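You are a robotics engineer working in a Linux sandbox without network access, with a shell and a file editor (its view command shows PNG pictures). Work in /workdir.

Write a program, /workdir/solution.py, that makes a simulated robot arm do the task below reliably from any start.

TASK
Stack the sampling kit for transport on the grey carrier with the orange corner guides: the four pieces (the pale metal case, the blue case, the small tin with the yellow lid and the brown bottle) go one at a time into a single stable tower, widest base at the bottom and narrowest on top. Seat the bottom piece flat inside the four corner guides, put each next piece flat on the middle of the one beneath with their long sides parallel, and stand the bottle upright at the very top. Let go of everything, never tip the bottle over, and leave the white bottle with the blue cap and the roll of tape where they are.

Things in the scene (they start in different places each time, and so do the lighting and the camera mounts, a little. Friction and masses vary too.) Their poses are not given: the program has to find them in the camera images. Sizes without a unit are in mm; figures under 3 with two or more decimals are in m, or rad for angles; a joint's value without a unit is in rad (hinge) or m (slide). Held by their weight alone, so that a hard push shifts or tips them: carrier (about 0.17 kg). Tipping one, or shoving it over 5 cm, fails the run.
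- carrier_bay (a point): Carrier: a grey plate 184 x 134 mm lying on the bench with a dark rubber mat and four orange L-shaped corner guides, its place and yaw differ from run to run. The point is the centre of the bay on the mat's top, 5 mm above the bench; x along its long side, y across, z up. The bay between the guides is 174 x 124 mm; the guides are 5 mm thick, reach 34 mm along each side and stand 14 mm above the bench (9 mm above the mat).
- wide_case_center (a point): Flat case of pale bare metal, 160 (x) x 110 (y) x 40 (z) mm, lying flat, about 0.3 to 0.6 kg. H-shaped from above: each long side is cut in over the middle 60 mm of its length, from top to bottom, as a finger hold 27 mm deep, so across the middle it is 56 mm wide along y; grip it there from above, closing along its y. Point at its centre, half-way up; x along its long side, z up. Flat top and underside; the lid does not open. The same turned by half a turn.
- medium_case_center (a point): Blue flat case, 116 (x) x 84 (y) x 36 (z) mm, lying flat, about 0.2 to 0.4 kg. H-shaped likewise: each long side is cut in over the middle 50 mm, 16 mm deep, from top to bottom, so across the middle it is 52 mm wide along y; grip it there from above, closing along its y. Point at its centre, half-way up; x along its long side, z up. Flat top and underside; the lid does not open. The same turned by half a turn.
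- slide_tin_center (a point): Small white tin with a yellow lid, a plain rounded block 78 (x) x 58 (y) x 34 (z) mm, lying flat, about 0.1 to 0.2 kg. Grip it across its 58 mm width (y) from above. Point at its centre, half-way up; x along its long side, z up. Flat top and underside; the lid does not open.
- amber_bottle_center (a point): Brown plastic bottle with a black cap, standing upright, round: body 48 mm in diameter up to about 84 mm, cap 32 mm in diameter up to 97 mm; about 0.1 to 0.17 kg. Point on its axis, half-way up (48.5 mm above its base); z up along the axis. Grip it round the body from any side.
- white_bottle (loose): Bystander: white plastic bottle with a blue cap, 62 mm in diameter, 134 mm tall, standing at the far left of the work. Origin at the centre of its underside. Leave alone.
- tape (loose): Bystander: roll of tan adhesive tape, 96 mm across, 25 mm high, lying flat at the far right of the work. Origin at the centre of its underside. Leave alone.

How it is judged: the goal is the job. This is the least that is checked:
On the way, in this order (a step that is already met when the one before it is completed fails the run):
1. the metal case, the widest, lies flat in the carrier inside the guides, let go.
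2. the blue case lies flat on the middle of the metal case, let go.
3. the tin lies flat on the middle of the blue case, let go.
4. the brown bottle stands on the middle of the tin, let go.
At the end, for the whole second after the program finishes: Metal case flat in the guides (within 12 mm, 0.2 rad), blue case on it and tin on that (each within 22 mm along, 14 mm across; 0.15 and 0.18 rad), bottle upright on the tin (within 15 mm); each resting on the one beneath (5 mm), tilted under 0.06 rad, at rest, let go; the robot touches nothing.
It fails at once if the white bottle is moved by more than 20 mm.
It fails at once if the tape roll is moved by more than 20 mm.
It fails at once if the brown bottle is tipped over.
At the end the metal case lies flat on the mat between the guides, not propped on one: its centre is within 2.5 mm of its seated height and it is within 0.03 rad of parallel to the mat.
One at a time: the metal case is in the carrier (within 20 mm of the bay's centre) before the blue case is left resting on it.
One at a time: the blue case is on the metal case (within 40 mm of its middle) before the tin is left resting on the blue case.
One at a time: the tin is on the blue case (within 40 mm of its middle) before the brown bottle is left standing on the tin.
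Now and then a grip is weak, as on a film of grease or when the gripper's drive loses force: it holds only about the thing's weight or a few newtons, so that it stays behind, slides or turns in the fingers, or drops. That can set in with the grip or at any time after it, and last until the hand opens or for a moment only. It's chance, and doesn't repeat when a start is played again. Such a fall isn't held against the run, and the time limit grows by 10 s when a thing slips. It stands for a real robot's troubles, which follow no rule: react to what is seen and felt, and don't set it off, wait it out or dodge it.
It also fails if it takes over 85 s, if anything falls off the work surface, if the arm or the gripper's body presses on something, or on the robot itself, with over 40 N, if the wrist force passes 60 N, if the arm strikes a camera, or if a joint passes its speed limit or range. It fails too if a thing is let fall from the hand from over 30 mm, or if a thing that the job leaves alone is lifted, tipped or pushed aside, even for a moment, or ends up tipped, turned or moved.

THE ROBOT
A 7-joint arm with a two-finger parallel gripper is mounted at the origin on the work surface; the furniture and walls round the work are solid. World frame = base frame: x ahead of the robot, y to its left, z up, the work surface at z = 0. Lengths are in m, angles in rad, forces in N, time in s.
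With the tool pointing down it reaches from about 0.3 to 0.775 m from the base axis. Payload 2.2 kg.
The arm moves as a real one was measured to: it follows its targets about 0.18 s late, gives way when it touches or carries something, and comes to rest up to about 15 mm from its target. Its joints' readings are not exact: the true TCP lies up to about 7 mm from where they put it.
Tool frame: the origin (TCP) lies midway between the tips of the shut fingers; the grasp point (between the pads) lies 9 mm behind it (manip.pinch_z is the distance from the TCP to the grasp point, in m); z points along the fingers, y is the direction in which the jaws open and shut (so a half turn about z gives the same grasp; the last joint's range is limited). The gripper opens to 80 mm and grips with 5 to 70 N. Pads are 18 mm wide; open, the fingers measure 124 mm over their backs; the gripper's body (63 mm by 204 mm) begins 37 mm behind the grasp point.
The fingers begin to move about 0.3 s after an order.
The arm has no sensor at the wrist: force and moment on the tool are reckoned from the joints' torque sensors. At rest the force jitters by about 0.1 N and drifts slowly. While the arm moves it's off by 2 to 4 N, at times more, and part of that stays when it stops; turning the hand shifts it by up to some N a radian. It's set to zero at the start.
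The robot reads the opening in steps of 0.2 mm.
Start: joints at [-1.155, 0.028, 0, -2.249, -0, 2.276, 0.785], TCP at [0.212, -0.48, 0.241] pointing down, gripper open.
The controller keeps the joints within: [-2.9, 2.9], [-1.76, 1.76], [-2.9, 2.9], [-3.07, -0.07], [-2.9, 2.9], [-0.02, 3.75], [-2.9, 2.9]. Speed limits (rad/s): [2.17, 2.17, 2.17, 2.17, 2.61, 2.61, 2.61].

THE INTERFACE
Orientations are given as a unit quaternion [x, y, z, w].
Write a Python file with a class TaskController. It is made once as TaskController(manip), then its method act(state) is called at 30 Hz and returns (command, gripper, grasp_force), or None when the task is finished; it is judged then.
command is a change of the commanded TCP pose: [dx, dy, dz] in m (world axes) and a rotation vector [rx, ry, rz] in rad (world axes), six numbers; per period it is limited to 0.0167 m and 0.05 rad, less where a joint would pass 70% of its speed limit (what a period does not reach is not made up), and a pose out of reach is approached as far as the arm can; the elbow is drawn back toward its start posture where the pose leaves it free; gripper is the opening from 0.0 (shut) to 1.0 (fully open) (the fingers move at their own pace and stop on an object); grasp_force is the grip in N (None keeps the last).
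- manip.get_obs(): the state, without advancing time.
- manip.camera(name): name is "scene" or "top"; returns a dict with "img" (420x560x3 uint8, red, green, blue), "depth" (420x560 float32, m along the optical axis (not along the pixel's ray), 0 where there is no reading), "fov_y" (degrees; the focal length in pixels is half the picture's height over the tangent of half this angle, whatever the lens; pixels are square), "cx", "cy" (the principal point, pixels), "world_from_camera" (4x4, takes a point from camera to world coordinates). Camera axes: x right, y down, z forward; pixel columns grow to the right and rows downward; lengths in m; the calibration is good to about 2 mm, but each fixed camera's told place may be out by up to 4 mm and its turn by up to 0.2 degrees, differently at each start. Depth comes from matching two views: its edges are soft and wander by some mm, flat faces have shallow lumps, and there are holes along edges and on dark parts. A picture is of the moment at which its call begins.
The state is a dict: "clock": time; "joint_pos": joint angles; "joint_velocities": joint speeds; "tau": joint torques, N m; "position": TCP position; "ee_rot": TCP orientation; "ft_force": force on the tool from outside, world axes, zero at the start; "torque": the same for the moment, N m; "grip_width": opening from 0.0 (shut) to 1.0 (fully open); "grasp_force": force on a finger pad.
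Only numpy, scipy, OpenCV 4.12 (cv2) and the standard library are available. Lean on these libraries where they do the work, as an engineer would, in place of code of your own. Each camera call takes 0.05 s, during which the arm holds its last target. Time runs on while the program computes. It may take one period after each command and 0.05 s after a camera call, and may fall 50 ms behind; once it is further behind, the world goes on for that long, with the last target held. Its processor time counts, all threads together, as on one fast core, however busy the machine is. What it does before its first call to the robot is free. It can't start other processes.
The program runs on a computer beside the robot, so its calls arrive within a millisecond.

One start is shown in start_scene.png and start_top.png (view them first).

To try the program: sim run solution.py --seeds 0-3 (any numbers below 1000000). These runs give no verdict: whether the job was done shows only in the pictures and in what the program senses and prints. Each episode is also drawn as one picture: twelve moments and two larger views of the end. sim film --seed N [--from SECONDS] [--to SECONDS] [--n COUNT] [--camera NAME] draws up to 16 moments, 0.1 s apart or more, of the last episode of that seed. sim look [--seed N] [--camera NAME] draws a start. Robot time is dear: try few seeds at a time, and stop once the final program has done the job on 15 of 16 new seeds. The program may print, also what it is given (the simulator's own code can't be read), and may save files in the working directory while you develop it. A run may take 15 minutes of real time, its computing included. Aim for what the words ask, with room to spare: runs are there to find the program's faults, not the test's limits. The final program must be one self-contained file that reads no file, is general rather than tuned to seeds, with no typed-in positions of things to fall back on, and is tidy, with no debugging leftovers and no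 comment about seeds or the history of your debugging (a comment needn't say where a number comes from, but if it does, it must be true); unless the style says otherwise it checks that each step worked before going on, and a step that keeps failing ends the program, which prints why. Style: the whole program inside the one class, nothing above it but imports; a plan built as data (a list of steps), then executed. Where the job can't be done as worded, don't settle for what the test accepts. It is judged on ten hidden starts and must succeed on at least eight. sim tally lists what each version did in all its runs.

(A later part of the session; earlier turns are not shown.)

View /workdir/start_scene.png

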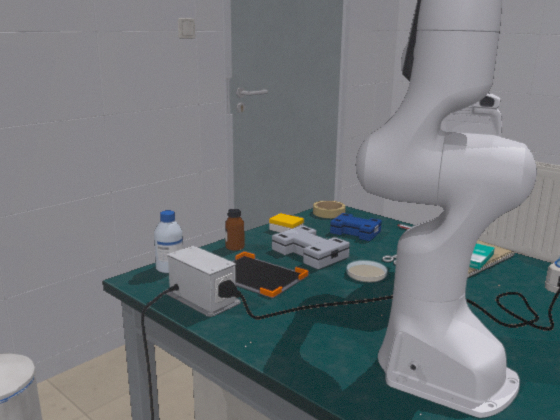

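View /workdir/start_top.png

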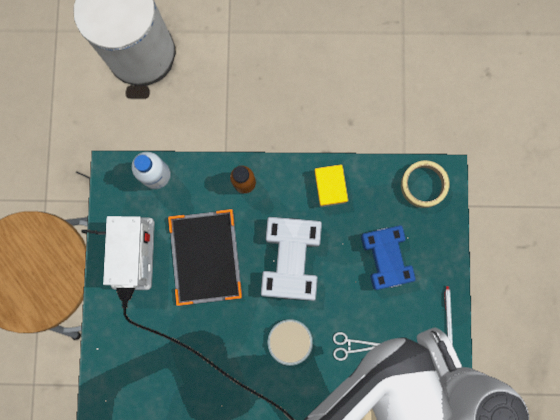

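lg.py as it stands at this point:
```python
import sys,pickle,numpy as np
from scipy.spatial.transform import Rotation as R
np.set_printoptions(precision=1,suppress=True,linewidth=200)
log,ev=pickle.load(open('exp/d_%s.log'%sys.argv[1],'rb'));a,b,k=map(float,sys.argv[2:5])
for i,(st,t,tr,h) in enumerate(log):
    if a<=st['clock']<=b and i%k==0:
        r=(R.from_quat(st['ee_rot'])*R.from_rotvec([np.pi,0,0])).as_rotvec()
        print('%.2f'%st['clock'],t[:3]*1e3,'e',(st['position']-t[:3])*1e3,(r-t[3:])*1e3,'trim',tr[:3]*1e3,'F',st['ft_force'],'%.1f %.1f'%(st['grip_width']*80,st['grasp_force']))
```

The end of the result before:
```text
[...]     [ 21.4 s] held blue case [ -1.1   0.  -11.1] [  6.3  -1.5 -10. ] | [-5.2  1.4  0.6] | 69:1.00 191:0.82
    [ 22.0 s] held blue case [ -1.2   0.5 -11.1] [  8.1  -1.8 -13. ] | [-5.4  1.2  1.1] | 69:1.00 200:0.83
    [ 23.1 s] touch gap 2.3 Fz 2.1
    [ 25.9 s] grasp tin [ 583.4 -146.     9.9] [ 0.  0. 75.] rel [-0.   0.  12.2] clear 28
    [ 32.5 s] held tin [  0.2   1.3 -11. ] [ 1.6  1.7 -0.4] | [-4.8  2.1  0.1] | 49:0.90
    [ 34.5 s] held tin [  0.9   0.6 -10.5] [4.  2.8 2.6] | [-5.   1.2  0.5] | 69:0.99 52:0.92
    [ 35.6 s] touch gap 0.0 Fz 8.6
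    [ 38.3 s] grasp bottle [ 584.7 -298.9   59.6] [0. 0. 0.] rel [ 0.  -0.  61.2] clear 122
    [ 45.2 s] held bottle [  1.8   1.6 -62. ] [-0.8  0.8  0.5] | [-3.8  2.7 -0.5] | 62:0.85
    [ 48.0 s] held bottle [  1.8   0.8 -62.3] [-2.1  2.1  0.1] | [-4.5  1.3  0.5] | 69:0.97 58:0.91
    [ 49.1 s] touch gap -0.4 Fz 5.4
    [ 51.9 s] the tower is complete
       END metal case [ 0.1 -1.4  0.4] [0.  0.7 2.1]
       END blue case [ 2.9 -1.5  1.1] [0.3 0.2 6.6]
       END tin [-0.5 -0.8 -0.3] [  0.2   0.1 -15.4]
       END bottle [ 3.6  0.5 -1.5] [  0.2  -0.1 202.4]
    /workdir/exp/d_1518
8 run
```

```bash
cd /workdir; python3 lg.py 1494 44.2 45.2 1; echo; python3 lg.py 1449 5.2 6.1 1;echo; python3 lg.py 1449 28.4 28.9 1; echo; python3 lg.py 1452 10.9 13.4 2; echo;  python3 lg.py 1452 40 51 5
```

```text
44.20 [ 588.4 -123.6   58.1] e [-0.6 -0.5  0.3] [-5.7 -1.4  1.9] trim [ 5.9 -1.3 -3.3] F [6.8 2.  0.8] 57.7 0.0
44.23 [ 588.4 -123.6   58.1] e [-0.6 -0.5  0.3] [-5.9 -1.4  2. ] trim [ 5.9 -1.3 -3.3] F [7.1 1.9 0.8] 54.6 0.0
44.27 [ 588.4 -123.6   58.1] e [-0.6 -0.5  0.3] [-6.  -1.3  2.1] trim [ 5.9 -1.3 -3.3] F [6.9 2.  0.9] 51.2 0.0
44.30 [ 588.4 -123.6   58.1] e [-0.6 -0.5  0.3] [-6.2 -1.3  2.1] trim [ 5.9 -1.3 -3.3] F [7.2 2.2 0.8] 47.8 0.0
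44.33 [ 588.4 -123.6   58.1] e [-0.6 -0.6  0.3] [-6.4 -1.3  2.1] trim [ 5.9 -1.3 -3.3] F [7.4 2.2 1. ] 45.8 35.0
44.37 [ 588.4 -123.6   58.1] e [-0.6 -0.6  0.3] [-6.5 -1.3  2.1] trim [ 5.9 -1.3 -3.3] F [7.3 2.6 0.8] 45.6 35.0
44.40 [ 588.4 -123.6   58.1] e [-0.6 -0.6  0.3] [-6.6 -1.3  2.1] trim [ 5.9 -1.3 -3.3] F [7.4 2.6 0.6] 45.6 35.0
44.43 [ 587.8 -124.2   58.8] e [ 0.   0.  -0.4] [0. 0. 0.] trim [ 6.5 -0.7 -3.4] F [7.4 2.4 0.7] 45.6 35.0
44.47 [ 587.8 -124.2   59.9] e [ 0.  -0.  -1.5] [-0.1  0.  -0. ] trim [ 6.5 -0.7 -3.4] F [7.2 2.5 0.8] 45.6 35.0
44.50 [ 587.8 -124.2   61.7] e [ 0.  -0.  -3.3] [-0.2 -0.1 -0.1] trim [ 6.4 -0.7 -3.3] F [7.1 2.  0.8] 45.8 19.7
44.53 [ 587.8 -124.2   64.1] e [ 0.1 -0.1 -5.6] [-0.4 -0.2 -0.1] trim [ 6.4 -0.6 -3.3] F [7.3 2.4 0.1] 46.1 6.3
44.57 [ 587.8 -124.2   67.1] e [ 0.2 -0.1 -8.6] [-0.5 -0.3 -0.2] trim [ 6.4 -0.6 -3.3] F [ 7.2  2.1 -0.1] 46.1 3.9
44.60 [ 587.8 -124.2   70.7] e [  0.3  -0.1 -12.1] [-0.5 -0.5 -0.4] trim [ 6.3 -0.6 -3.3] F [ 7.1  1.9 -0.8] 46.3 3.5
44.63 [ 587.8 -124.2   74.7] e [  0.5  -0.2 -16. ] [-0.6 -0.9 -0.5] trim [ 6.2 -0.6 -3.2] F [ 7.2  2.1 -0.2] 46.3 3.4
44.67 [ 587.8 -124.2   79.2] e [  0.8  -0.2 -20.3] [-0.6 -1.5 -0.7] trim [ 5.9 -0.5 -2.9] F [7.5 2.6 0.5] 46.3 3.4
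44.70 [ 587.8 -124.2   84.1] e [  1.3  -0.3 -24.8] [-0.8 -2.6 -0.8] trim [ 5.6 -0.5 -2.4] F [7.8 1.3 1.2] 46.1 3.3
44.73 [ 587.8 -124.2   89.4] e [  2.1  -0.4 -29.3] [-1.  -4.2 -1. ] trim [ 5.1 -0.4 -1.6] F [8.7 2.1 0.6] 46.1 3.3
44.77 [ 587.8 -124.2   95. ] e [  2.9  -0.5 -33.8] [-1.3 -6.  -1.1] trim [ 4.5 -0.3 -0.5] F [ 7.1  1.3 -1. ] 46.1 3.3
44.80 [ 587.8 -124.2  100.8] e [  3.6  -0.6 -37.9] [-1.6 -7.4 -1.3] trim [ 3.8 -0.2  0.8] F [ 7.   1.8 -1.8] 46.1 3.3
44.83 [ 587.8 -124.2  106.8] e [  4.2  -0.7 -41.6] [-1.8 -8.1 -1.5] trim [ 3.1 -0.1  2.1] F [ 6.4  3.5 -2. ] 45.6 3.3
44.87 [ 587.8 -124.2  113. ] e [  4.7  -0.8 -44.6] [-2.2 -8.4 -1.6] trim [2.4 0.1 3.4] F [ 6.1 -0.4 -1.8] 44.6 3.3
44.90 [ 587.8 -124.2  119.3] e [  5.3  -1.  -46.7] [-2.5 -8.4 -1.9] trim [1.6 0.2 4.5] F [ 5.1  2.2 -0.4] 41.0 3.5
44.93 [ 587.8 -124.2  125.7] e [  5.9  -1.1 -47.7] [-3.  -8.7 -2.2] trim [0.7 0.4 5.2] F [ 5.6 -1.3  1.4] 36.4 3.4
44.97 [ 587.8 -124.2  132.1] e [  6.5  -1.3 -47.6] [-3.5 -8.9 -2.5] trim [-0.2  0.6  5.6] F [ 5.9 -0.2 -0.2] 31.5 3.7
45.00 [ 587.8 -124.2  138.5] e [  6.8  -1.4 -47. ] [-3.9 -8.4 -2.9] trim [-1.   0.8  5.7] F [ 7.6  1.8 -0.5] 31.0 3.2
45.03 [ 587.8 -124.2  144.9] e [  6.9  -1.6 -45.9] [-4.4 -7.5 -3.5] trim [-1.8  1.   5.5] F [ 7.6  1.5 -0.5] 29.6 3.3
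45.07 [ 587.8 -124.2  151.1] e [  6.8  -1.7 -44.3] [-4.8 -6.6 -4.1] trim [-2.5  1.3  5.1] F [ 8.6  1.9 -1.1] 23.8 0.0
45.10 [ 588.1 -124.3  151.8] e [  6.3  -1.8 -37.2] [-4.8 -5.3 -4.6] trim [-3.2  1.5  4.6] F [ 7.7  0.9 -1.8] 17.0 0.0
45.13 [ 589.  -124.5  153.7] e [  5.2  -1.7 -31.2] [-4.4 -3.7 -4.7] trim [-3.8  1.8  3.8] F [ 6.6  2.  -2.9] 10.4 0.0
45.17 [ 590.3 -124.7  156.4] e [  3.6  -1.6 -26. ] [-3.7 -2.  -4.5] trim [-4.3  2.1  3.1] F [6.9 1.  0.4] 5.1 0.0
45.20 [ 591.6 -125.   159.3] e [  1.9  -1.3 -21.5] [-2.8 -0.5 -4.3] trim [-4.8  2.3  2.3] F [7.1 0.6 0.5] 2.7 0.0

5.20 [ 431.8 -230.1   15. ] e [ 1.6 -1.  -1.6] [-4.3  1.8  4.2] trim [ 6.2 -4.  -2.9] F [ 5.9  0.5 -0.9] 55.3 60.0
5.23 [ 431.8 -230.1   15. ] e [ 1.6 -1.  -1.6] [-4.5  1.9  4.2] trim [ 6.2 -4.  -2.9] F [5.7 0.3 0.3] 55.3 60.0
5.27 [ 431.8 -230.1   15. ] e [ 1.6 -1.  -1.6] [-4.6  2.   4.1] trim [ 6.2 -4.  -2.9] F [5.5 0.3 1. ] 55.3 60.0
5.30 [ 433.4 -231.1   14.3] e [ 0.   0.  -0.9] [-0.  0.  0.] trim [ 4.6 -3.  -0.8] F [5.4 0.4 1.5] 55.3 60.0
5.33 [ 433.4 -231.1   16.9] e [-0.   0.  -3.5] [-0.1  0.  -0.1] trim [ 4.6 -3.  -0.7] F [5.3 0.4 1.9] 55.3 60.0
5.37 [ 433.4 -231.1   20.8] e [-0.  -0.  -7.5] [-0.1  0.1 -0.2] trim [ 4.6 -3.  -0.6] F [5.  0.6 1.9] 55.3 60.0
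5.40 [ 433.4 -231.1   25.7] e [  0.   -0.  -12.4] [-0.3  0.  -0.3] trim [ 4.6 -3.  -0.5] F [5.8 0.8 0.3] 55.5 33.7
5.43 [ 433.4 -231.1   31.3] e [  0.1  -0.  -17.9] [-0.4 -0.  -0.3] trim [ 4.6 -3.  -0.4] F [ 5.3  1.  -0. ] 55.5 17.3
5.47 [ 433.4 -231.1   37.2] e [  0.2  -0.1 -23.8] [-0.5 -0.2 -0.5] trim [ 4.5 -3.  -0.3] F [ 5.4  0.9 -0.2] 55.5 14.8
5.50 [ 433.4 -231.1   43.1] e [  0.4  -0.1 -29.4] [-0.6 -0.7 -1.1] trim [ 4.4 -2.9  0. ] F [ 5.4  0.4 -0.5] 55.5 14.2
5.53 [ 433.4 -231.1   48.7] e [  0.8  -0.3 -34.4] [-0.9 -2.  -1.8] trim [ 4.2 -2.8  0.6] F [ 4.9  0.6 -1.7] 55.5 14.1
5.57 [ 433.4 -231.1   53.6] e [  1.4  -0.6 -38. ] [-1.5 -3.7 -2.5] trim [ 3.8 -2.6  1.6] F [ 4.7  1.8 -3.2] 55.5 14.0
5.60 [ 433.4 -231.1   57.6] e [  2.   -1.  -39.9] [-2.2 -4.9 -3.4] trim [ 3.3 -2.4  3. ] F [ 3.8  1.5 -4. ] 55.5 14.0
5.63 [ 433.4 -231.1   60.1] e [  2.8  -1.5 -39.6] [-2.9 -5.6 -4.4] trim [ 2.7 -2.   4.7] F [ 5.4  1.1 -4.1] 55.5 14.0
5.67 [ 433.4 -231.1   61.1] e [  3.5  -2.1 -36.8] [-3.7 -5.7 -5.4] trim [ 2.  -1.6  6.4] F [ 4.9  0.6 -2.9] 55.5 14.0
5.70 [ 433.4 -231.1   61.1] e [  4.3  -2.7 -32.4] [-4.5 -5.5 -6.5] trim [ 1.2 -1.   8. ] F [ 6.1  0.5 -2.4] 55.5 14.0
5.73 [ 433.4 -231.1   61.1] e [  5.1  -3.3 -27.3] [-5.3 -5.1 -7.7] trim [ 0.4 -0.4  9.4] F [ 4.4  0.5 -2.2] 55.5 14.0
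5.77 [ 433.4 -231.1   61.1] e [  5.9  -4.  -21.9] [-6.2 -4.7 -8.9] trim [-0.6  0.2 10.5] F [ 4.3  0.5 -4. ] 55.3 14.0
5.80 [ 433.4 -231.1   61.1] e [  6.8  -4.6 -16.4] [ -7.1  -4.5 -10.1] trim [-1.6  1.  11. ] F [ 4.7 -0.3 -0.7] 52.1 0.0
5.83 [ 433.4 -231.1   61.1] e [  7.6  -5.3 -10.9] [ -8.3  -4.9 -11.2] trim [-2.8  1.8 10.9] F [ 6.  -1.   0.3] 45.6 0.0
5.87 [ 433.4 -231.1   61.1] e [ 8.3 -5.9 -5.8] [ -9.4  -5.7 -12.5] trim [-4.   2.7 10.1] F [ 7.1 -1.   0.4] 38.8 0.0
5.90 [ 433.4 -231.1   61.1] e [ 8.7 -6.3 -1.3] [-10.3  -6.3 -13.7] trim [-5.1  3.5  8.8] F [3.7 0.4 1.1] 32.3 0.0
5.93 [ 433.4 -231.1   61.1] e [ 8.7 -6.4  2.5] [-10.8  -6.6 -14.8] trim [-6.   4.3  7.2] F [ 3.6 -0.6  0.7] 25.7 0.0
5.97 [ 433.5 -231.2   61.8] e [ 8.2 -6.2  4.6] [-10.9  -6.5 -15.7] trim [-6.7  4.9  5.5] F [ 5.8 -1.5  0.5] 18.9 0.0
6.00 [ 433.8 -231.4   63.8] e [ 7.2 -5.6  4.6] [-10.3  -6.  -15.9] trim [-7.2  5.3  3.9] F [ 5.6 -0.4 -0.5] 12.4 0.0
6.03 [ 434.3 -231.7   66.8] e [ 5.7 -4.5  2.5] [ -9.1  -5.  -15.2] trim [-7.5  5.6  2.6] F [ 6.7  0.9 -1.4] 6.3 0.0
6.07 [ 434.9 -232.1   70.8] e [ 3.9 -3.3 -1.2] [ -7.4  -3.5 -13.6] trim [-7.6  5.7  1.7] F [ 6.9 -1.1 -1. ] 3.2 0.0
6.10 [ 435.5 -232.5   75.4] e [ 1.8 -1.8 -6.3] [ -5.1  -0.9 -11.5] trim [-7.5  5.6  1. ] F [ 6.  -1.2 -0.7] 1.5 0.0

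28.42 [441.5 -45.3  76.6] e [-2.9 -1.8  7.9] [-3.  -2.9 -6.5] trim [-3.9 -1.7  6.7] F [ 6.  -3.3 -0.9] 51.4 49.9
28.45 [441.5 -45.3  76.6] e [-3.1 -1.7  7.7] [-3.  -3.5 -6.6] trim [-3.5 -1.5  5.7] F [ 5.8 -2.9 -1.5] 51.4 49.9
28.48 [441.5 -45.3  76.6] e [-3.3 -1.7  7.5] [-2.9 -3.8 -6.5] trim [-3.1 -1.3  4.6] F [ 6.3 -3.6 -2.3] 51.4 49.9
28.52 [441.5 -45.3  76.6] e [-3.4 -1.6  7.3] [-2.8 -4.  -6.4] trim [-2.7 -1.2  3.7] F [ 5.9 -3.4 -1.6] 51.4 37.6
28.55 [441.5 -45.3  76.6] e [-3.4 -1.5  7. ] [-2.7 -4.1 -6.3] trim [-2.4 -1.1  2.9] F [ 6.  -3.6 -0.7] 51.6 22.7
28.58 [441.5 -45.3  76.6] e [-3.3 -1.4  6.7] [-2.6 -4.5 -6.1] trim [-2.  -1.   2.2] F [ 5.1 -3.3 -0. ] 51.6 20.1
28.62 [441.5 -45.3  76.6] e [-3.4 -1.2  6.2] [-2.4 -4.2 -5.9] trim [-1.6 -0.9  1.8] F [ 4.5 -2.7 -1.6] 51.4 50.0
28.65 [441.5 -45.3  76.6] e [-3.5 -1.   5.5] [-2.2 -3.8 -5.5] trim [-1.2 -0.9  1.5] F [ 4.3 -1.5 -0.8] 51.4 50.0
28.68 [441.5 -45.3  76.6] e [-3.7 -0.8  4.7] [-2.  -3.4 -5.1] trim [-0.8 -0.9  1.3] F [ 5.7 -1.7 -1.7] 51.4 50.0
28.72 [441.5 -45.3  76.6] e [-3.8 -0.6  3.9] [-1.8 -3.  -4.7] trim [-0.3 -0.9  1.2] F [ 4.8 -1.5 -1.9] 51.4 50.0
28.75 [441.5 -45.3  76.6] e [-4.  -0.4  3. ] [-1.6 -2.6 -4.4] trim [ 0.2 -1.   1.2] F [ 5.7 -0.6 -2.1] 51.4 50.0
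28.78 [441.5 -45.3  76.6] e [-4.1 -0.1  2.2] [-1.5 -2.1 -4. ] trim [ 0.7 -1.   1.3] F [ 5.6  0.2 -2.7] 51.4 50.0
28.82 [441.5 -45.3  76.6] e [-4.3  0.   1.5] [-1.3 -1.7 -3.7] trim [ 1.2 -1.1  1.5] F [ 5.5 -1.1 -2.7] 51.4 50.0
28.85 [441.5 -45.3  76.6] e [-4.4  0.2  0.8] [-1.2 -1.2 -3.4] trim [ 1.7 -1.2  1.6] F [ 4.6 -1.6 -2.6] 51.4 50.0
28.88 [441.5 -45.3  76.6] e [-4.5  0.3  0.3] [-1.2 -0.9 -3.2] trim [ 2.3 -1.3  1.8] F [ 4.3 -1.9 -2.1] 51.4 50.0

11.03 [ 425.6 -403.1   39.9] e [1.9 0.8 3.7] [ 10.7 -13.5  -1.4] trim [-6.1  0.3 13.3] F [-0.6 -3.4 -3.7] 55.3 60.0
11.09 [ 425.6 -403.1   37.9] e [1.6 1.  5.5] [ 10.9 -12.8  -1.2] trim [-6.3  0.  13.3] F [ 0.1 -3.1 -4.3] 55.3 60.0
11.16 [ 425.6 -403.1   35.9] e [0.9 1.1 7.1] [ 10.8 -11.2  -0.2] trim [-6.3 -0.2 13.3] F [ 0.2 -3.8 -4.5] 55.3 60.0
11.22 [ 425.6 -403.1   33.9] e [-0.1  1.1  8.6] [10.3 -8.8  1.7] trim [-5.9 -0.5 13.3] F [ 1.1 -3.9 -4.7] 55.3 60.0
11.29 [ 425.6 -403.1   31.9] e [-1.3  1.1 10. ] [ 9.7 -6.1  3.9] trim [-5.2 -0.7 13.3] F [ 0.3 -3.2 -5. ] 55.3 60.0
11.36 [ 425.6 -403.1   29.9] e [-2.3  1.2 11.5] [ 9.3 -3.7  5.8] trim [-4.4 -1.  13.3] F [ 1.4 -3.2 -6.4] 55.3 60.0
11.43 [ 425.6 -403.1   27.9] e [-3.   1.3 13. ] [ 9.2 -1.9  7.1] trim [-3.5 -1.3 13.3] F [ 0.2 -2.1 -5.3] 55.3 60.0
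11.49 [ 425.6 -403.1   25.9] e [-3.4  1.5 14.2] [ 9.5 -0.3  8.2] trim [-2.7 -1.7 13.3] F [-0.7 -2.9 -4.9] 55.3 60.0
11.56 [ 425.6 -403.1   23.9] e [-3.7  1.8 15. ] [9.9 1.2 9.2] trim [-1.8 -2.2 13.3] F [ 0.2 -2.6 -4.6] 55.3 60.0
11.62 [ 425.6 -403.1   21.9] e [-3.7  2.1 15.4] [9.3 1.7 9.6] trim [-0.9 -2.7 13.3] F [-0.6 -2.  -3.8] 55.3 60.0
11.69 [ 425.6 -403.1   19.9] e [-3.6  2.4 15.5] [8.1 1.6 9. ] trim [-0.2 -3.4 13.3] F [-1.  -2.4 -3.2] 55.3 60.0
11.76 [ 425.6 -403.1   17.9] e [-3.4  2.7 15.4] [6.5 1.3 7.8] trim [ 0.5 -4.  13.3] F [-4.2 -3.7 -4.5] 55.3 60.0
11.82 [ 425.6 -403.1   15.9] e [-3.3  3.  15.2] [5.2 1.1 6.5] trim [ 1.1 -4.8 13.3] F [-3.6 -3.4 -4.2] 55.3 60.0
11.89 [ 425.6 -403.1   13.9] e [-3.3  3.3 15. ] [4.1 1.  5.2] trim [ 1.9 -5.6 13.3] F [-2.1 -3.7 -4.3] 55.3 60.0
11.96 [ 425.6 -403.1   11.9] e [-3.5  3.6 14.9] [3.3 1.  4. ] trim [ 2.6 -6.5 13.3] F [-1.1 -2.6 -3.9] 55.3 60.0
12.03 [ 425.6 -403.1    9.9] e [-3.7  3.7 14.9] [2.8 0.9 3. ] trim [ 3.5 -7.3 13.3] F [-0.3 -2.8 -3.4] 55.3 60.0
12.09 [ 425.6 -403.1    7.9] e [-3.8  3.7 15. ] [2.3 0.9 2.2] trim [ 4.3 -8.1 13.3] F [-0.6 -3.  -4.5] 55.3 60.0
12.16 [ 425.6 -403.1    5.9] e [-3.6  3.3 15.2] [1.8 0.9 1.6] trim [ 5.  -8.7 13.3] F [-1.2 -3.7 -4.6] 55.3 60.0
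12.22 [ 425.6 -403.1    3.9] e [-3.1  2.7 15.5] [1.2 0.7 1.1] trim [ 5.5 -9.  13.3] F [-0.6 -1.  -2.2] 55.3 60.0
12.29 [ 425.6 -403.1    1.9] e [-2.   1.6 17.4] [-1.2 -1.1  0.8] trim [ 5.5 -9.  13.3] F [-2.4 -4.6 -3.2] 55.3 60.0
12.36 [ 425.6 -403.1   -0.1] e [-1.1  0.8 19.2] [-2.3 -2.   0.5] trim [ 5.5 -8.9 13.3] F [-4.2 -1.7 -0.7] 55.3 60.0
12.43 [ 425.6 -403.1    6.5] e [-0.4  0.2 12.5] [-3.2 -2.6  0.4] trim [ 5.5 -8.9 13.3] F [-2.5 -2.3  1. ] 55.3 60.0
12.49 [ 425.6 -403.1    6.5] e [ 0.1 -0.3 12.6] [-4.  -3.1  0.4] trim [ 5.5 -8.9 13.3] F [-1.8 -2.2 -3. ] 55.3 60.0
12.56 [ 425.6 -403.1    6.5] e [ 0.2 -0.4 12.6] [-4.1 -3.3  0.4] trim [ 5.5 -8.9 13.3] F [-2.6 -2.4 -2.6] 55.3 60.0
12.62 [ 425.6 -403.1    6.5] e [ 0.2 -0.4 12.6] [-4.1 -3.3  0.4] trim [ 5.5 -8.9 13.3] F [-2.6 -2.5 -2.5] 55.3 60.0
12.69 [ 425.6 -403.1    6.5] e [ 0.2 -0.4 12.6] [-4.2 -3.2  0.4] trim [ 5.5 -8.9 13.3] F [-2.6 -2.5 -2.6] 55.3 60.0
12.76 [ 425.6 -403.1    6.5] e [ 0.6 -0.8 13. ] [-4.9 -4.1  0.5] trim [ 5.5 -8.9 13.3] F [-3.5 -2.3 -0.4] 58.7 0.0
12.82 [ 425.6 -403.1    6.5] e [ 1.7 -1.7 13.9] [-6.7 -6.1  0.5] trim [ 5.5 -8.9 13.3] F [-3.2 -2.6  1. ] 64.5 0.0
12.89 [ 425.6 -403.1    6.5] e [ 2.6 -2.6 14.7] [-8.2 -7.9  0.5] trim [ 5.5 -8.9 13.3] F [-1.4 -2.3  0.3] 71.0 0.0
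12.96 [ 428.8 -406.1   22.5] e [-0.  -0.  -0.8] [0. 0. 0.] trim [ 2.4 -5.8 -1.4] F [-0.5 -2.8  0.1] 77.1 0.0
13.03 [ 428.8 -405.9   28.4] e [ 0.2 -0.4 -6.6] [-0.4 -0.4  0. ] trim [ 2.2 -5.7 -1.3] F [-1.1 -2.6 -0.3] 79.3 0.0
13.09 [ 428.8 -405.7   38.2] e [  0.3  -0.7 -16.2] [-0.8 -0.5  0.1] trim [ 2.1 -5.6 -1.2] F [-1.4 -2.5 -0.4] 79.8 0.0
13.16 [ 428.8 -405.4   49.6] e [  0.8  -1.5 -27. ] [-1.8 -1.5  0.3] trim [ 1.8 -5.3 -1.1] F [-2.  -3.5 -1.5] 80.0 0.0
13.22 [ 428.9 -405.1   60.4] e [  1.7  -2.6 -35.6] [-4.1 -3.9  0.6] trim [ 1.1 -4.6 -0. ] F [-0.8 -3.5 -1.1] 80.0 0.0
13.29 [ 428.9 -404.9   68.5] e [  2.6  -3.7 -38.7] [-5.5 -5.3  0.9] trim [ 0.2 -3.6  2.3] F [-0.5 -3.7 -1.9] 80.0 0.0
13.36 [ 428.9 -404.8   71.7] e [  3.7  -4.6 -33.6] [-5.6 -5.5  1. ] trim [-1.  -2.4  4.9] F [-0.4 -2.8 -2.9] 80.0 0.0

40.02 [ 595.2 -125.6  245.3] e [-47.1 -32.1   4.5] [ -9.4 -12.9   0.8] trim [  6.7 -12.   -7.7] F [-0.7 -2.8  0.2] 80.0 0.0
40.19 [ 597.4 -123.5  245.3] e [-12.8 -10.   -3.4] [ 4.7  0.  -3.5] trim [ 8.  -9.8 -4.6] F [-1.1 -2.7 -1.6] 80.0 0.0
40.36 [ 597.4 -123.5  245.3] e [ 2.1 -3.  -7.8] [ 9.9  6.7 -6.5] trim [ 5.6 -8.1  0.8] F [-1.1 -4.5  2. ] 80.0 0.0
40.52 [ 597.4 -123.5  245.3] e [ 4.9 -4.9 -4.4] [ 5.7  5.1 -9. ] trim [ 2.3 -5.2  2.6] F [ 0.1 -4.5 -1.1] 80.0 0.0
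40.74 [ 597.4 -123.5  231.6] e [ 5.3 -4.2 11.5] [ 0.1  3.6 -6.8] trim [-0.7 -3.   3.1] F [-1.4 -3.5  0.9] 80.0 0.0
40.91 [ 597.6 -123.2  199.1] e [ 3.6 -2.7 40.9] [-2.2  9.3 -4. ] trim [-2.7 -2.   1.4] F [-2.9 -4.2  2.6] 80.0 0.0
41.08 [ 597.8 -123.   160.3] e [ 0.2 -1.5 58. ] [-0.8  8.6 -2.7] trim [-2.2 -1.6 -4.1] F [-0.4 -3.5  3.1] 80.0 0.0
41.24 [ 597.9 -122.8  127.8] e [-1.3 -0.8 47.3] [ 4.9  5.7 -1.1] trim [-1.2 -1.5 -4.8] F [-0.2 -2.9  0.6] 80.0 0.0
41.41 [ 598.  -122.7  114.1] e [-1.7 -0.7 18.1] [5.9 7.4 0. ] trim [-0.2 -1.2 -0.5] F [-1.7 -3.8  0.5] 80.0 0.0
41.58 [ 598.  -122.7  114.1] e [-0.8  0.2 -2.9] [4.8 5.9 0.5] trim [ 0.  -1.4  2.7] F [-0.8 -2.7 -1.7] 80.0 0.0
41.74 [ 598.  -122.7  114.1] e [ 0.5  0.5 -2.5] [-0.7  1.1  2.1] trim [-0.5 -1.8  3.5] F [-1.1 -3.4  1.1] 80.0 0.0
41.91 [ 598.  -122.7  113.5] e [ 1.2 -0.3  0.4] [-5.8 -1.7  2.7] trim [-1.3 -1.5  3.1] F [-1.9 -3.1 -0.1] 80.0 0.0
42.08 [ 598.  -122.7  107.9] e [ 1.1 -1.3  6.3] [-9.  -1.5  2.2] trim [-1.9 -0.6  2.8] F [-1.4 -2.7 -0.1] 80.0 0.0
42.24 [ 598.  -122.7   97.9] e [ 0.8 -1.7 15.8] [-11.5  -0.1   2.4] trim [-2.3  0.4  0.5] F [-1.  -3.3  0.5] 80.0 0.0
42.41 [ 598.  -122.7   86. ] e [-0.2 -1.1 21.5] [-11.4   1.7   2.9] trim [-2.   0.9 -3.6] F [-1.4 -3.8  0.2] 80.0 0.0
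42.58 [ 598.  -122.7   74.3] e [-1.  -0.1 18.1] [-6.2  1.8 -0.2] trim [-1.3  0.8 -4.4] F [-2.9 -4.4  1.8] 80.0 0.0
42.74 [ 598.  -122.7   65. ] e [-2.2  0.3 10.9] [-2.1  2.4 -3.5] trim [ 0.1  0.5 -2.4] F [-1.4 -2.1  0.5] 80.0 0.0
42.91 [ 598.  -122.7   60.5] e [-2.9  0.5  5.2] [-0.9  1.7 -5.2] trim [ 1.8  0.2 -1.1] F [-0.6 -5.3 -1.2] 80.0 0.0
43.08 [ 598.  -122.7   60.3] e [-2.9  0.8  1.7] [-1.1  0.5 -6.4] trim [ 3.4 -0.3 -1.8] F [-1.3 -3.9 -0.1] 80.0 0.0
43.24 [ 598.  -122.7   60.3] e [-2.8  1.   1.3] [-1.5 -0.  -7.8] trim [ 4.9 -0.9 -2.8] F [-1.6 -4.  -0.5] 80.0 0.0
43.41 [ 598.  -122.7   60.3] e [-2.3  0.9  1.3] [-1.9 -0.5 -9.5] trim [ 5.6 -1.2 -3.2] F [-1.7 -3.9 -0.5] 80.0 0.0
43.58 [ 598.  -122.7   60.3] e [-1.4  0.6  0.9] [ -2.1  -1.1 -11.4] trim [ 5.6 -1.2 -3.2] F [-1.9 -2.2 -0.1] 80.0 0.0
43.74 [ 598.  -122.7   60.3] e [-1.   0.6  0.5] [ -2.   -1.  -12.6] trim [ 5.6 -1.2 -3.2] F [-2.3 -3.9 -0.3] 76.6 0.0
43.91 [ 598.  -122.7   60.3] e [-0.9  0.6  0.4] [ -2.   -0.9 -13. ] trim [ 5.6 -1.2 -3.2] F [-2.6 -3.7 -0.3] 61.1 0.0
44.08 [ 598.  -122.7   60.3] e [-0.9  0.6  0.4] [ -2.   -1.  -13.1] trim [ 5.6 -1.2 -3.2] F [-2.6 -3.8 -0.4] 46.3 35.0
44.24 [ 597.2 -122.1   63.9] e [ 0.  -0.  -3.1] [ 0. -0. -0.] trim [ 6.5 -1.7 -3.4] F [-2.7 -4.2  0. ] 46.1 35.0
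44.41 [ 597.2 -122.1   80.8] e [  0.4  -0.  -19.8] [ 0.2 -0.7 -0.1] trim [ 6.2 -1.7 -2.8] F [-2.  -4.6 -2. ] 46.1 35.0
44.58 [ 597.2 -122.1  107.6] e [  3.7  -0.7 -41.5] [-0.6 -7.7 -0.1] trim [ 3.7 -1.3  2.8] F [-1.3 -3.3 -1.5] 46.1 35.0
44.74 [ 597.2 -122.1  138.8] e [  5.6  -1.7 -49.7] [-2.3 -6.  -0.6] trim [ 0.3 -0.1  8.7] F [-1.  -7.7 -3.8] 46.1 35.0
44.91 [ 597.2 -122.1  168.8] e [  5.8  -2.1 -40.4] [-4.5 -4.2 -1.3] trim [-2.9  1.1  7.2] F [-1.9 -3.4 -2.4] 46.1 35.0
45.08 [ 597.2 -122.1  192.3] e [  3.6  -1.1 -26.5] [-4.9 -4.  -1.2] trim [-4.5  1.6  2.3] F [-2.4 -2.4 -1.5] 46.1 35.0
45.24 [ 597.2 -122.1  203.8] e [  0.4   0.1 -14.9] [-3.3 -1.6 -0.6] trim [-4.1  1.3  0.7] F [-1.6 -2.8 -2.8] 46.1 35.0
45.41 [ 597.2 -122.1  204.2] e [-1.8  0.5 -5.1] [-1.6  0.7 -0.1] trim [-2.7  0.9  3. ] F [-1.6 -4.5 -1.1] 46.1 35.0
45.58 [ 596.9 -122.5  204.2] e [-2.1  0.7 -3.1] [-0.7  1.6  0. ] trim [-1.3  0.8  5. ] F [-1.3 -4.4 -1.8] 46.1 35.0
45.84 [ 588.7 -135.6  204.2] e [ 6.3 13.4 -2.7] [-0.5  1.7  0.3] trim [-0.4  0.4  6.3] F [-0.3 -4.  -1.4] 46.1 35.0
46.01 [ 570.9 -163.9  204.2] e [22.  33.2 -1.7] [-2.6  2.5  1.3] trim [-1.   1.   7.1] F [-0.4 -3.4 -2.1] 46.1 35.0
46.17 [ 546.5 -202.7  204.2] e [37.9 47.2  0.5] [-4.   4.2  0.1] trim [-6.2  1.9  6.4] F [ 1.3 -2.1 -0.2] 46.1 35.0
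46.34 [ 518.3 -247.5  204.2] e [41.3 52.   0.6] [-0.3 14.2 -3.5] trim [-8.8  5.7  6. ] F [ 0.3 -4.7 -1.4] 46.1 35.0
46.51 [ 489.3 -293.7  204.2] e [37.5 53.4  1.1] [ 4.1 16.7 -5.5] trim [-7.2 10.1  5.4] F [-0.7 -4.1 -2.4] 46.1 35.0
46.67 [ 462.3 -336.6  204.2] e [33.  54.   1.7] [ 4.3  8.8 -3.9] trim [-5.  11.6  4.4] F [-0.3 -4.9 -1.4] 46.1 35.0
46.84 [ 440.2 -371.8  204.2] e [26.9 49.3  1.4] [ 3.8  4.2 -1.5] trim [-3.  10.2  3.7] F [-0.4 -4.5 -0. ] 46.1 35.0
47.01 [ 425.9 -394.5  204.2] e [15.9 37.3  1.8] [ 3.5  0.6 -0.4] trim [-0.1  7.4  2.6] F [-0.6 -4.4 -0.5] 46.1 35.0
47.17 [ 422.  -400.7  203.8] e [ 0.6 20.1  2.5] [ 3.3 -2.7  0.7] trim [4.2 2.6 1.4] F [-1.9 -3.7 -2.1] 46.1 35.0
47.34 [ 422.  -400.7  198.6] e [-5.   9.   7.9] [ 0.9 -4.7  2.8] trim [ 6.9 -2.2  0. ] F [-1.5 -2.9 -1. ] 46.1 35.0
47.51 [ 422.  -400.7  198.2] e [-1.7  5.4  4.1] [ 0.3 -1.7  5. ] trim [ 7.2 -4.5 -1. ] F [-0.9 -1.2 -0.5] 46.1 35.0
47.67 [ 422.  -400.7  198.2] e [ 0.9  3.2 -1. ] [1.5 1.5 5.8] trim [ 6.1 -5.8 -0.1] F [-1.3 -2.2  0.3] 46.1 35.0
47.84 [ 422.  -400.7  198.2] e [ 1.   0.9 -1.9] [1.7 0.7 2.8] trim [ 5.5 -5.8  1.3] F [-1.8 -1.8 -0.1] 46.1 35.0
48.11 [ 421.1 -401.7  194.4] e [2.  0.2 3.1] [ 1.3 -2.9  0.4] trim [ 4.7 -5.1  1.5] F [-1.3 -2.6 -0.8] 46.1 35.0
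48.27 [ 421.1 -401.7  189.4] e [1.8 0.1 7.6] [ 2.5 -3.  -0.3] trim [ 3.6 -5.4  1.5] F [-1.4 -3.4 -1.1] 46.1 35.0
48.44 [ 421.1 -401.7  184.4] e [ 1.5 -0.7  9.5] [ 3.6 -2.6 -1.7] trim [ 3.  -4.9  1.5] F [-1.  -4.6  1. ] 46.1 35.0
48.61 [ 421.1 -401.7  179.4] e [ 1.9 -1.3  9.4] [ 3.9 -2.5 -1.9] trim [ 1.9 -4.1  1.5] F [-3.2 -3.3 -0.1] 46.1 35.0
48.77 [ 421.1 -401.7  174.4] e [ 2.7 -1.5  9.3] [ 4.1 -2.6 -1.4] trim [ 0.3 -3.2  1.5] F [-1.8 -4.3 -0.3] 46.1 35.0
48.94 [ 421.1 -401.7  169.4] e [ 2.9 -1.7  9.5] [ 4.  -3.  -1.5] trim [-1.3 -2.2  1.5] F [-1.7 -6.5 -0.1] 46.1 35.0
49.11 [ 421.1 -401.7  164.4] e [ 3.1 -1.6 11.3] [ 1.9 -6.1 -1.2] trim [-2.9 -1.4  1.5] F [-3.2 -3.6  1.5] 46.1 35.0
49.27 [ 421.1 -401.7  168. ] e [ 3.6 -1.7  7.5] [ 0.1 -9.2 -0.9] trim [-4.2 -1.   1.5] F [-2.8 -3.1  5.5] 46.1 35.0
49.44 [ 421.1 -401.7  168. ] e [ 3.6 -1.8  7.6] [  0.3 -10.2  -1.3] trim [-4.2 -1.   1.5] F [-3.  -4.   4.1] 46.1 35.0
49.61 [ 421.1 -401.7  168. ] e [ 3.3 -1.6  7.2] [  1.7 -10.1  -1.7] trim [-4.2 -1.   1.5] F [-2.2 -4.7 -0.9] 49.5 0.0
49.77 [ 421.1 -401.7  168. ] e [ 1.  -0.4  4.8] [ 5.6 -6.  -2.1] trim [-4.2 -1.   1.5] F [-2.6 -5.5  3.2] 65.0 0.0
49.94 [ 421.5 -402.   175.5] e [ 0.   0.  -3.2] [0.1 0.  0.1] trim [-4.7 -0.7 -2.3] F [-2.6 -5.4  3.8] 78.8 0.0
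50.11 [ 421.4 -402.2  200.2] e [  0.2   0.1 -27.6] [-0.3 -0.2  1.2] trim [-4.7 -0.7 -1.6] F [-2.5 -5.7  2.2] 80.0 0.0
50.27 [ 421.3 -402.3  221.5] e [  0.6  -0.2 -38. ] [-5.5 -5.4  3.5] trim [-5.1 -0.4  3.5] F [-1.6 -4.5 -1.2] 80.0 0.0
50.44 [ 421.3 -402.3  234.5] e [ -0.2   0.6 -23.7] [-4.5 -7.8  5.4] trim [-4.9 -0.9  6.7] F [-0.3 -1.6  0.1] 80.0 0.0
50.61 [ 420.1 -402.8  246.6] e [ -0.3   1.8 -12.3] [-2.8 -8.   7. ] trim [-3.9 -1.8  1.1] F [-0.2 -2.9  0. ] 80.0 0.0
50.77 [ 385.8 -416.1  246.6] e [32.7 14.5 -0.2] [-0.6 -6.6  4.7] trim [-2.5 -2.2  0.9] F [-0.2 -4.  -1.5] 80.0 0.0
50.94 [ 323.1 -440.5  246.6] e [79.4 26.4 -0.6] [  0.    2.  -13.2] trim [-4.2  0.3  1.7] F [ 2.3 -1.5 -0.1] 80.0 0.0
```

```bash
cd /workdir; rm exp/d_14[5-9]*.shots exp/d_15*.shots; cat > id2.py <<'E'
import pickle,glob,numpy as np
from scipy.spatial.transform import Rotation as R
from scipy import signal
from scipy.optimize import least_squares
np.set_printoptions(precision=2,suppress=True,linewidth=200)
U=[];Y=[]
for f in sorted(glob.glob('exp/d_*.log'))[:8]:
    log,_=pickle.load(open(f,'rb'));t=np.array([l[0]['clock'] for l in log]);u=np.array([l[1]+l[2] for l in log])
    y=np.array([np.r_[l[0]['position'],(R.from_quat(l[0]['ee_rot'])*R.from_rotvec([np.pi,0,0])).as_rotvec()] for l in log])
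    T=np.arange(0,t[-1],1/30);U.append(u[np.searchsorted(t,T+.017)-1]);Y.append(np.stack([np.interp(T,t,c) for c in y.T],1))
w=np.linspace(.5,40,400);s=1j*w
for a in(0,1,2,5):
    def res(p):
        out=[]
        for u,y in zip(U,Y):
            b,A=signal.bilinear([1],[1/p[0]**2,2*p[1]/p[0],1],30);n=np.arange(len(u));ud=np.interp(n-p[2]*30,n,u[:,a])-u[0,a]
            e=signal.lfilter(b,A,ud)+u[0,a]-y[:,a]-p[3]*signal.lfilter(b,A,np.tanh(np.gradient(y[:,a])*30/.01));out.append(np.diff(e))
        return np.concatenate(out)*1e3
    p=least_squares(res,[10,.8,.06,.004],x_scale=[10,1,.1,.01]).x;print(a,p[:3],p[3]*1e3)
    G=np.exp(-s*p[2])/(s*s/p[0]**2+2*p[1]*s/p[0]+1)
    for P,I,D in[(.4,3.2,0),(.7,4.5,0),(.7,4.5,.05),(.7,4.5,.08),(.9,5.5,.08),(.9,5.5,.11),(1.1,6,.12)]:
        S=abs(1/(1+(P+I/30/(1-np.exp(-s/30))+D*30*(1-np.exp(-s/30)))*G));print('   ',P,I,D,'Ms %.2f at %.1f'%(S.max(),w[S.argmax()]))
E
python3 id2.py
```

```text
0 [12.9   0.72  0.12] 0.16074547457168642
    0.4 3.2 0 Ms 1.88 at 9.4
    0.7 4.5 0 Ms 3.50 at 10.4
    0.7 4.5 0.05 Ms 2.64 at 14.4
    0.7 4.5 0.08 Ms 4.44 at 16.1
    0.9 5.5 0.08 Ms 7.39 at 15.5
    0.9 5.5 0.11 Ms 24.51 at 16.6
    1.1 6 0.12 Ms 5.42 at 16.5
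1 [10.53  0.56  0.11] 0.058012170064345815
    0.4 3.2 0 Ms 2.25 at 9.1
    0.7 4.5 0 Ms 6.22 at 9.9
    0.7 4.5 0.05 Ms 2.85 at 12.7
    0.7 4.5 0.08 Ms 3.72 at 14.6
    0.9 5.5 0.08 Ms 6.48 at 14.1
    0.9 5.5 0.11 Ms 25.31 at 15.3
    1.1 6 0.12 Ms 10.20 at 15.4
2 [10.25  0.64  0.13] 0.05954100309246938
    0.4 3.2 0 Ms 2.15 at 8.0
    0.7 4.5 0 Ms 4.90 at 8.9
    0.7 4.5 0.05 Ms 2.53 at 11.4
    0.7 4.5 0.08 Ms 3.05 at 13.4
    0.9 5.5 0.08 Ms 4.62 at 12.8
    0.9 5.5 0.11 Ms 9.00 at 14.0
    1.1 6 0.12 Ms 43.36 at 14.0
5 [3275.47  194.87    0.13] 0.5877548365631705
    0.4 3.2 0 Ms 1.49 at 9.5
    0.7 4.5 0 Ms 1.95 at 11.3
    0.7 4.5 0.05 Ms 2.03 at 19.2
    0.7 4.5 0.08 Ms 3.37 at 20.8
    0.9 5.5 0.08 Ms 4.01 at 20.1
    0.9 5.5 0.11 Ms 23.06 at 20.9
    1.1 6 0.12 Ms 13.55 at 20.7
```

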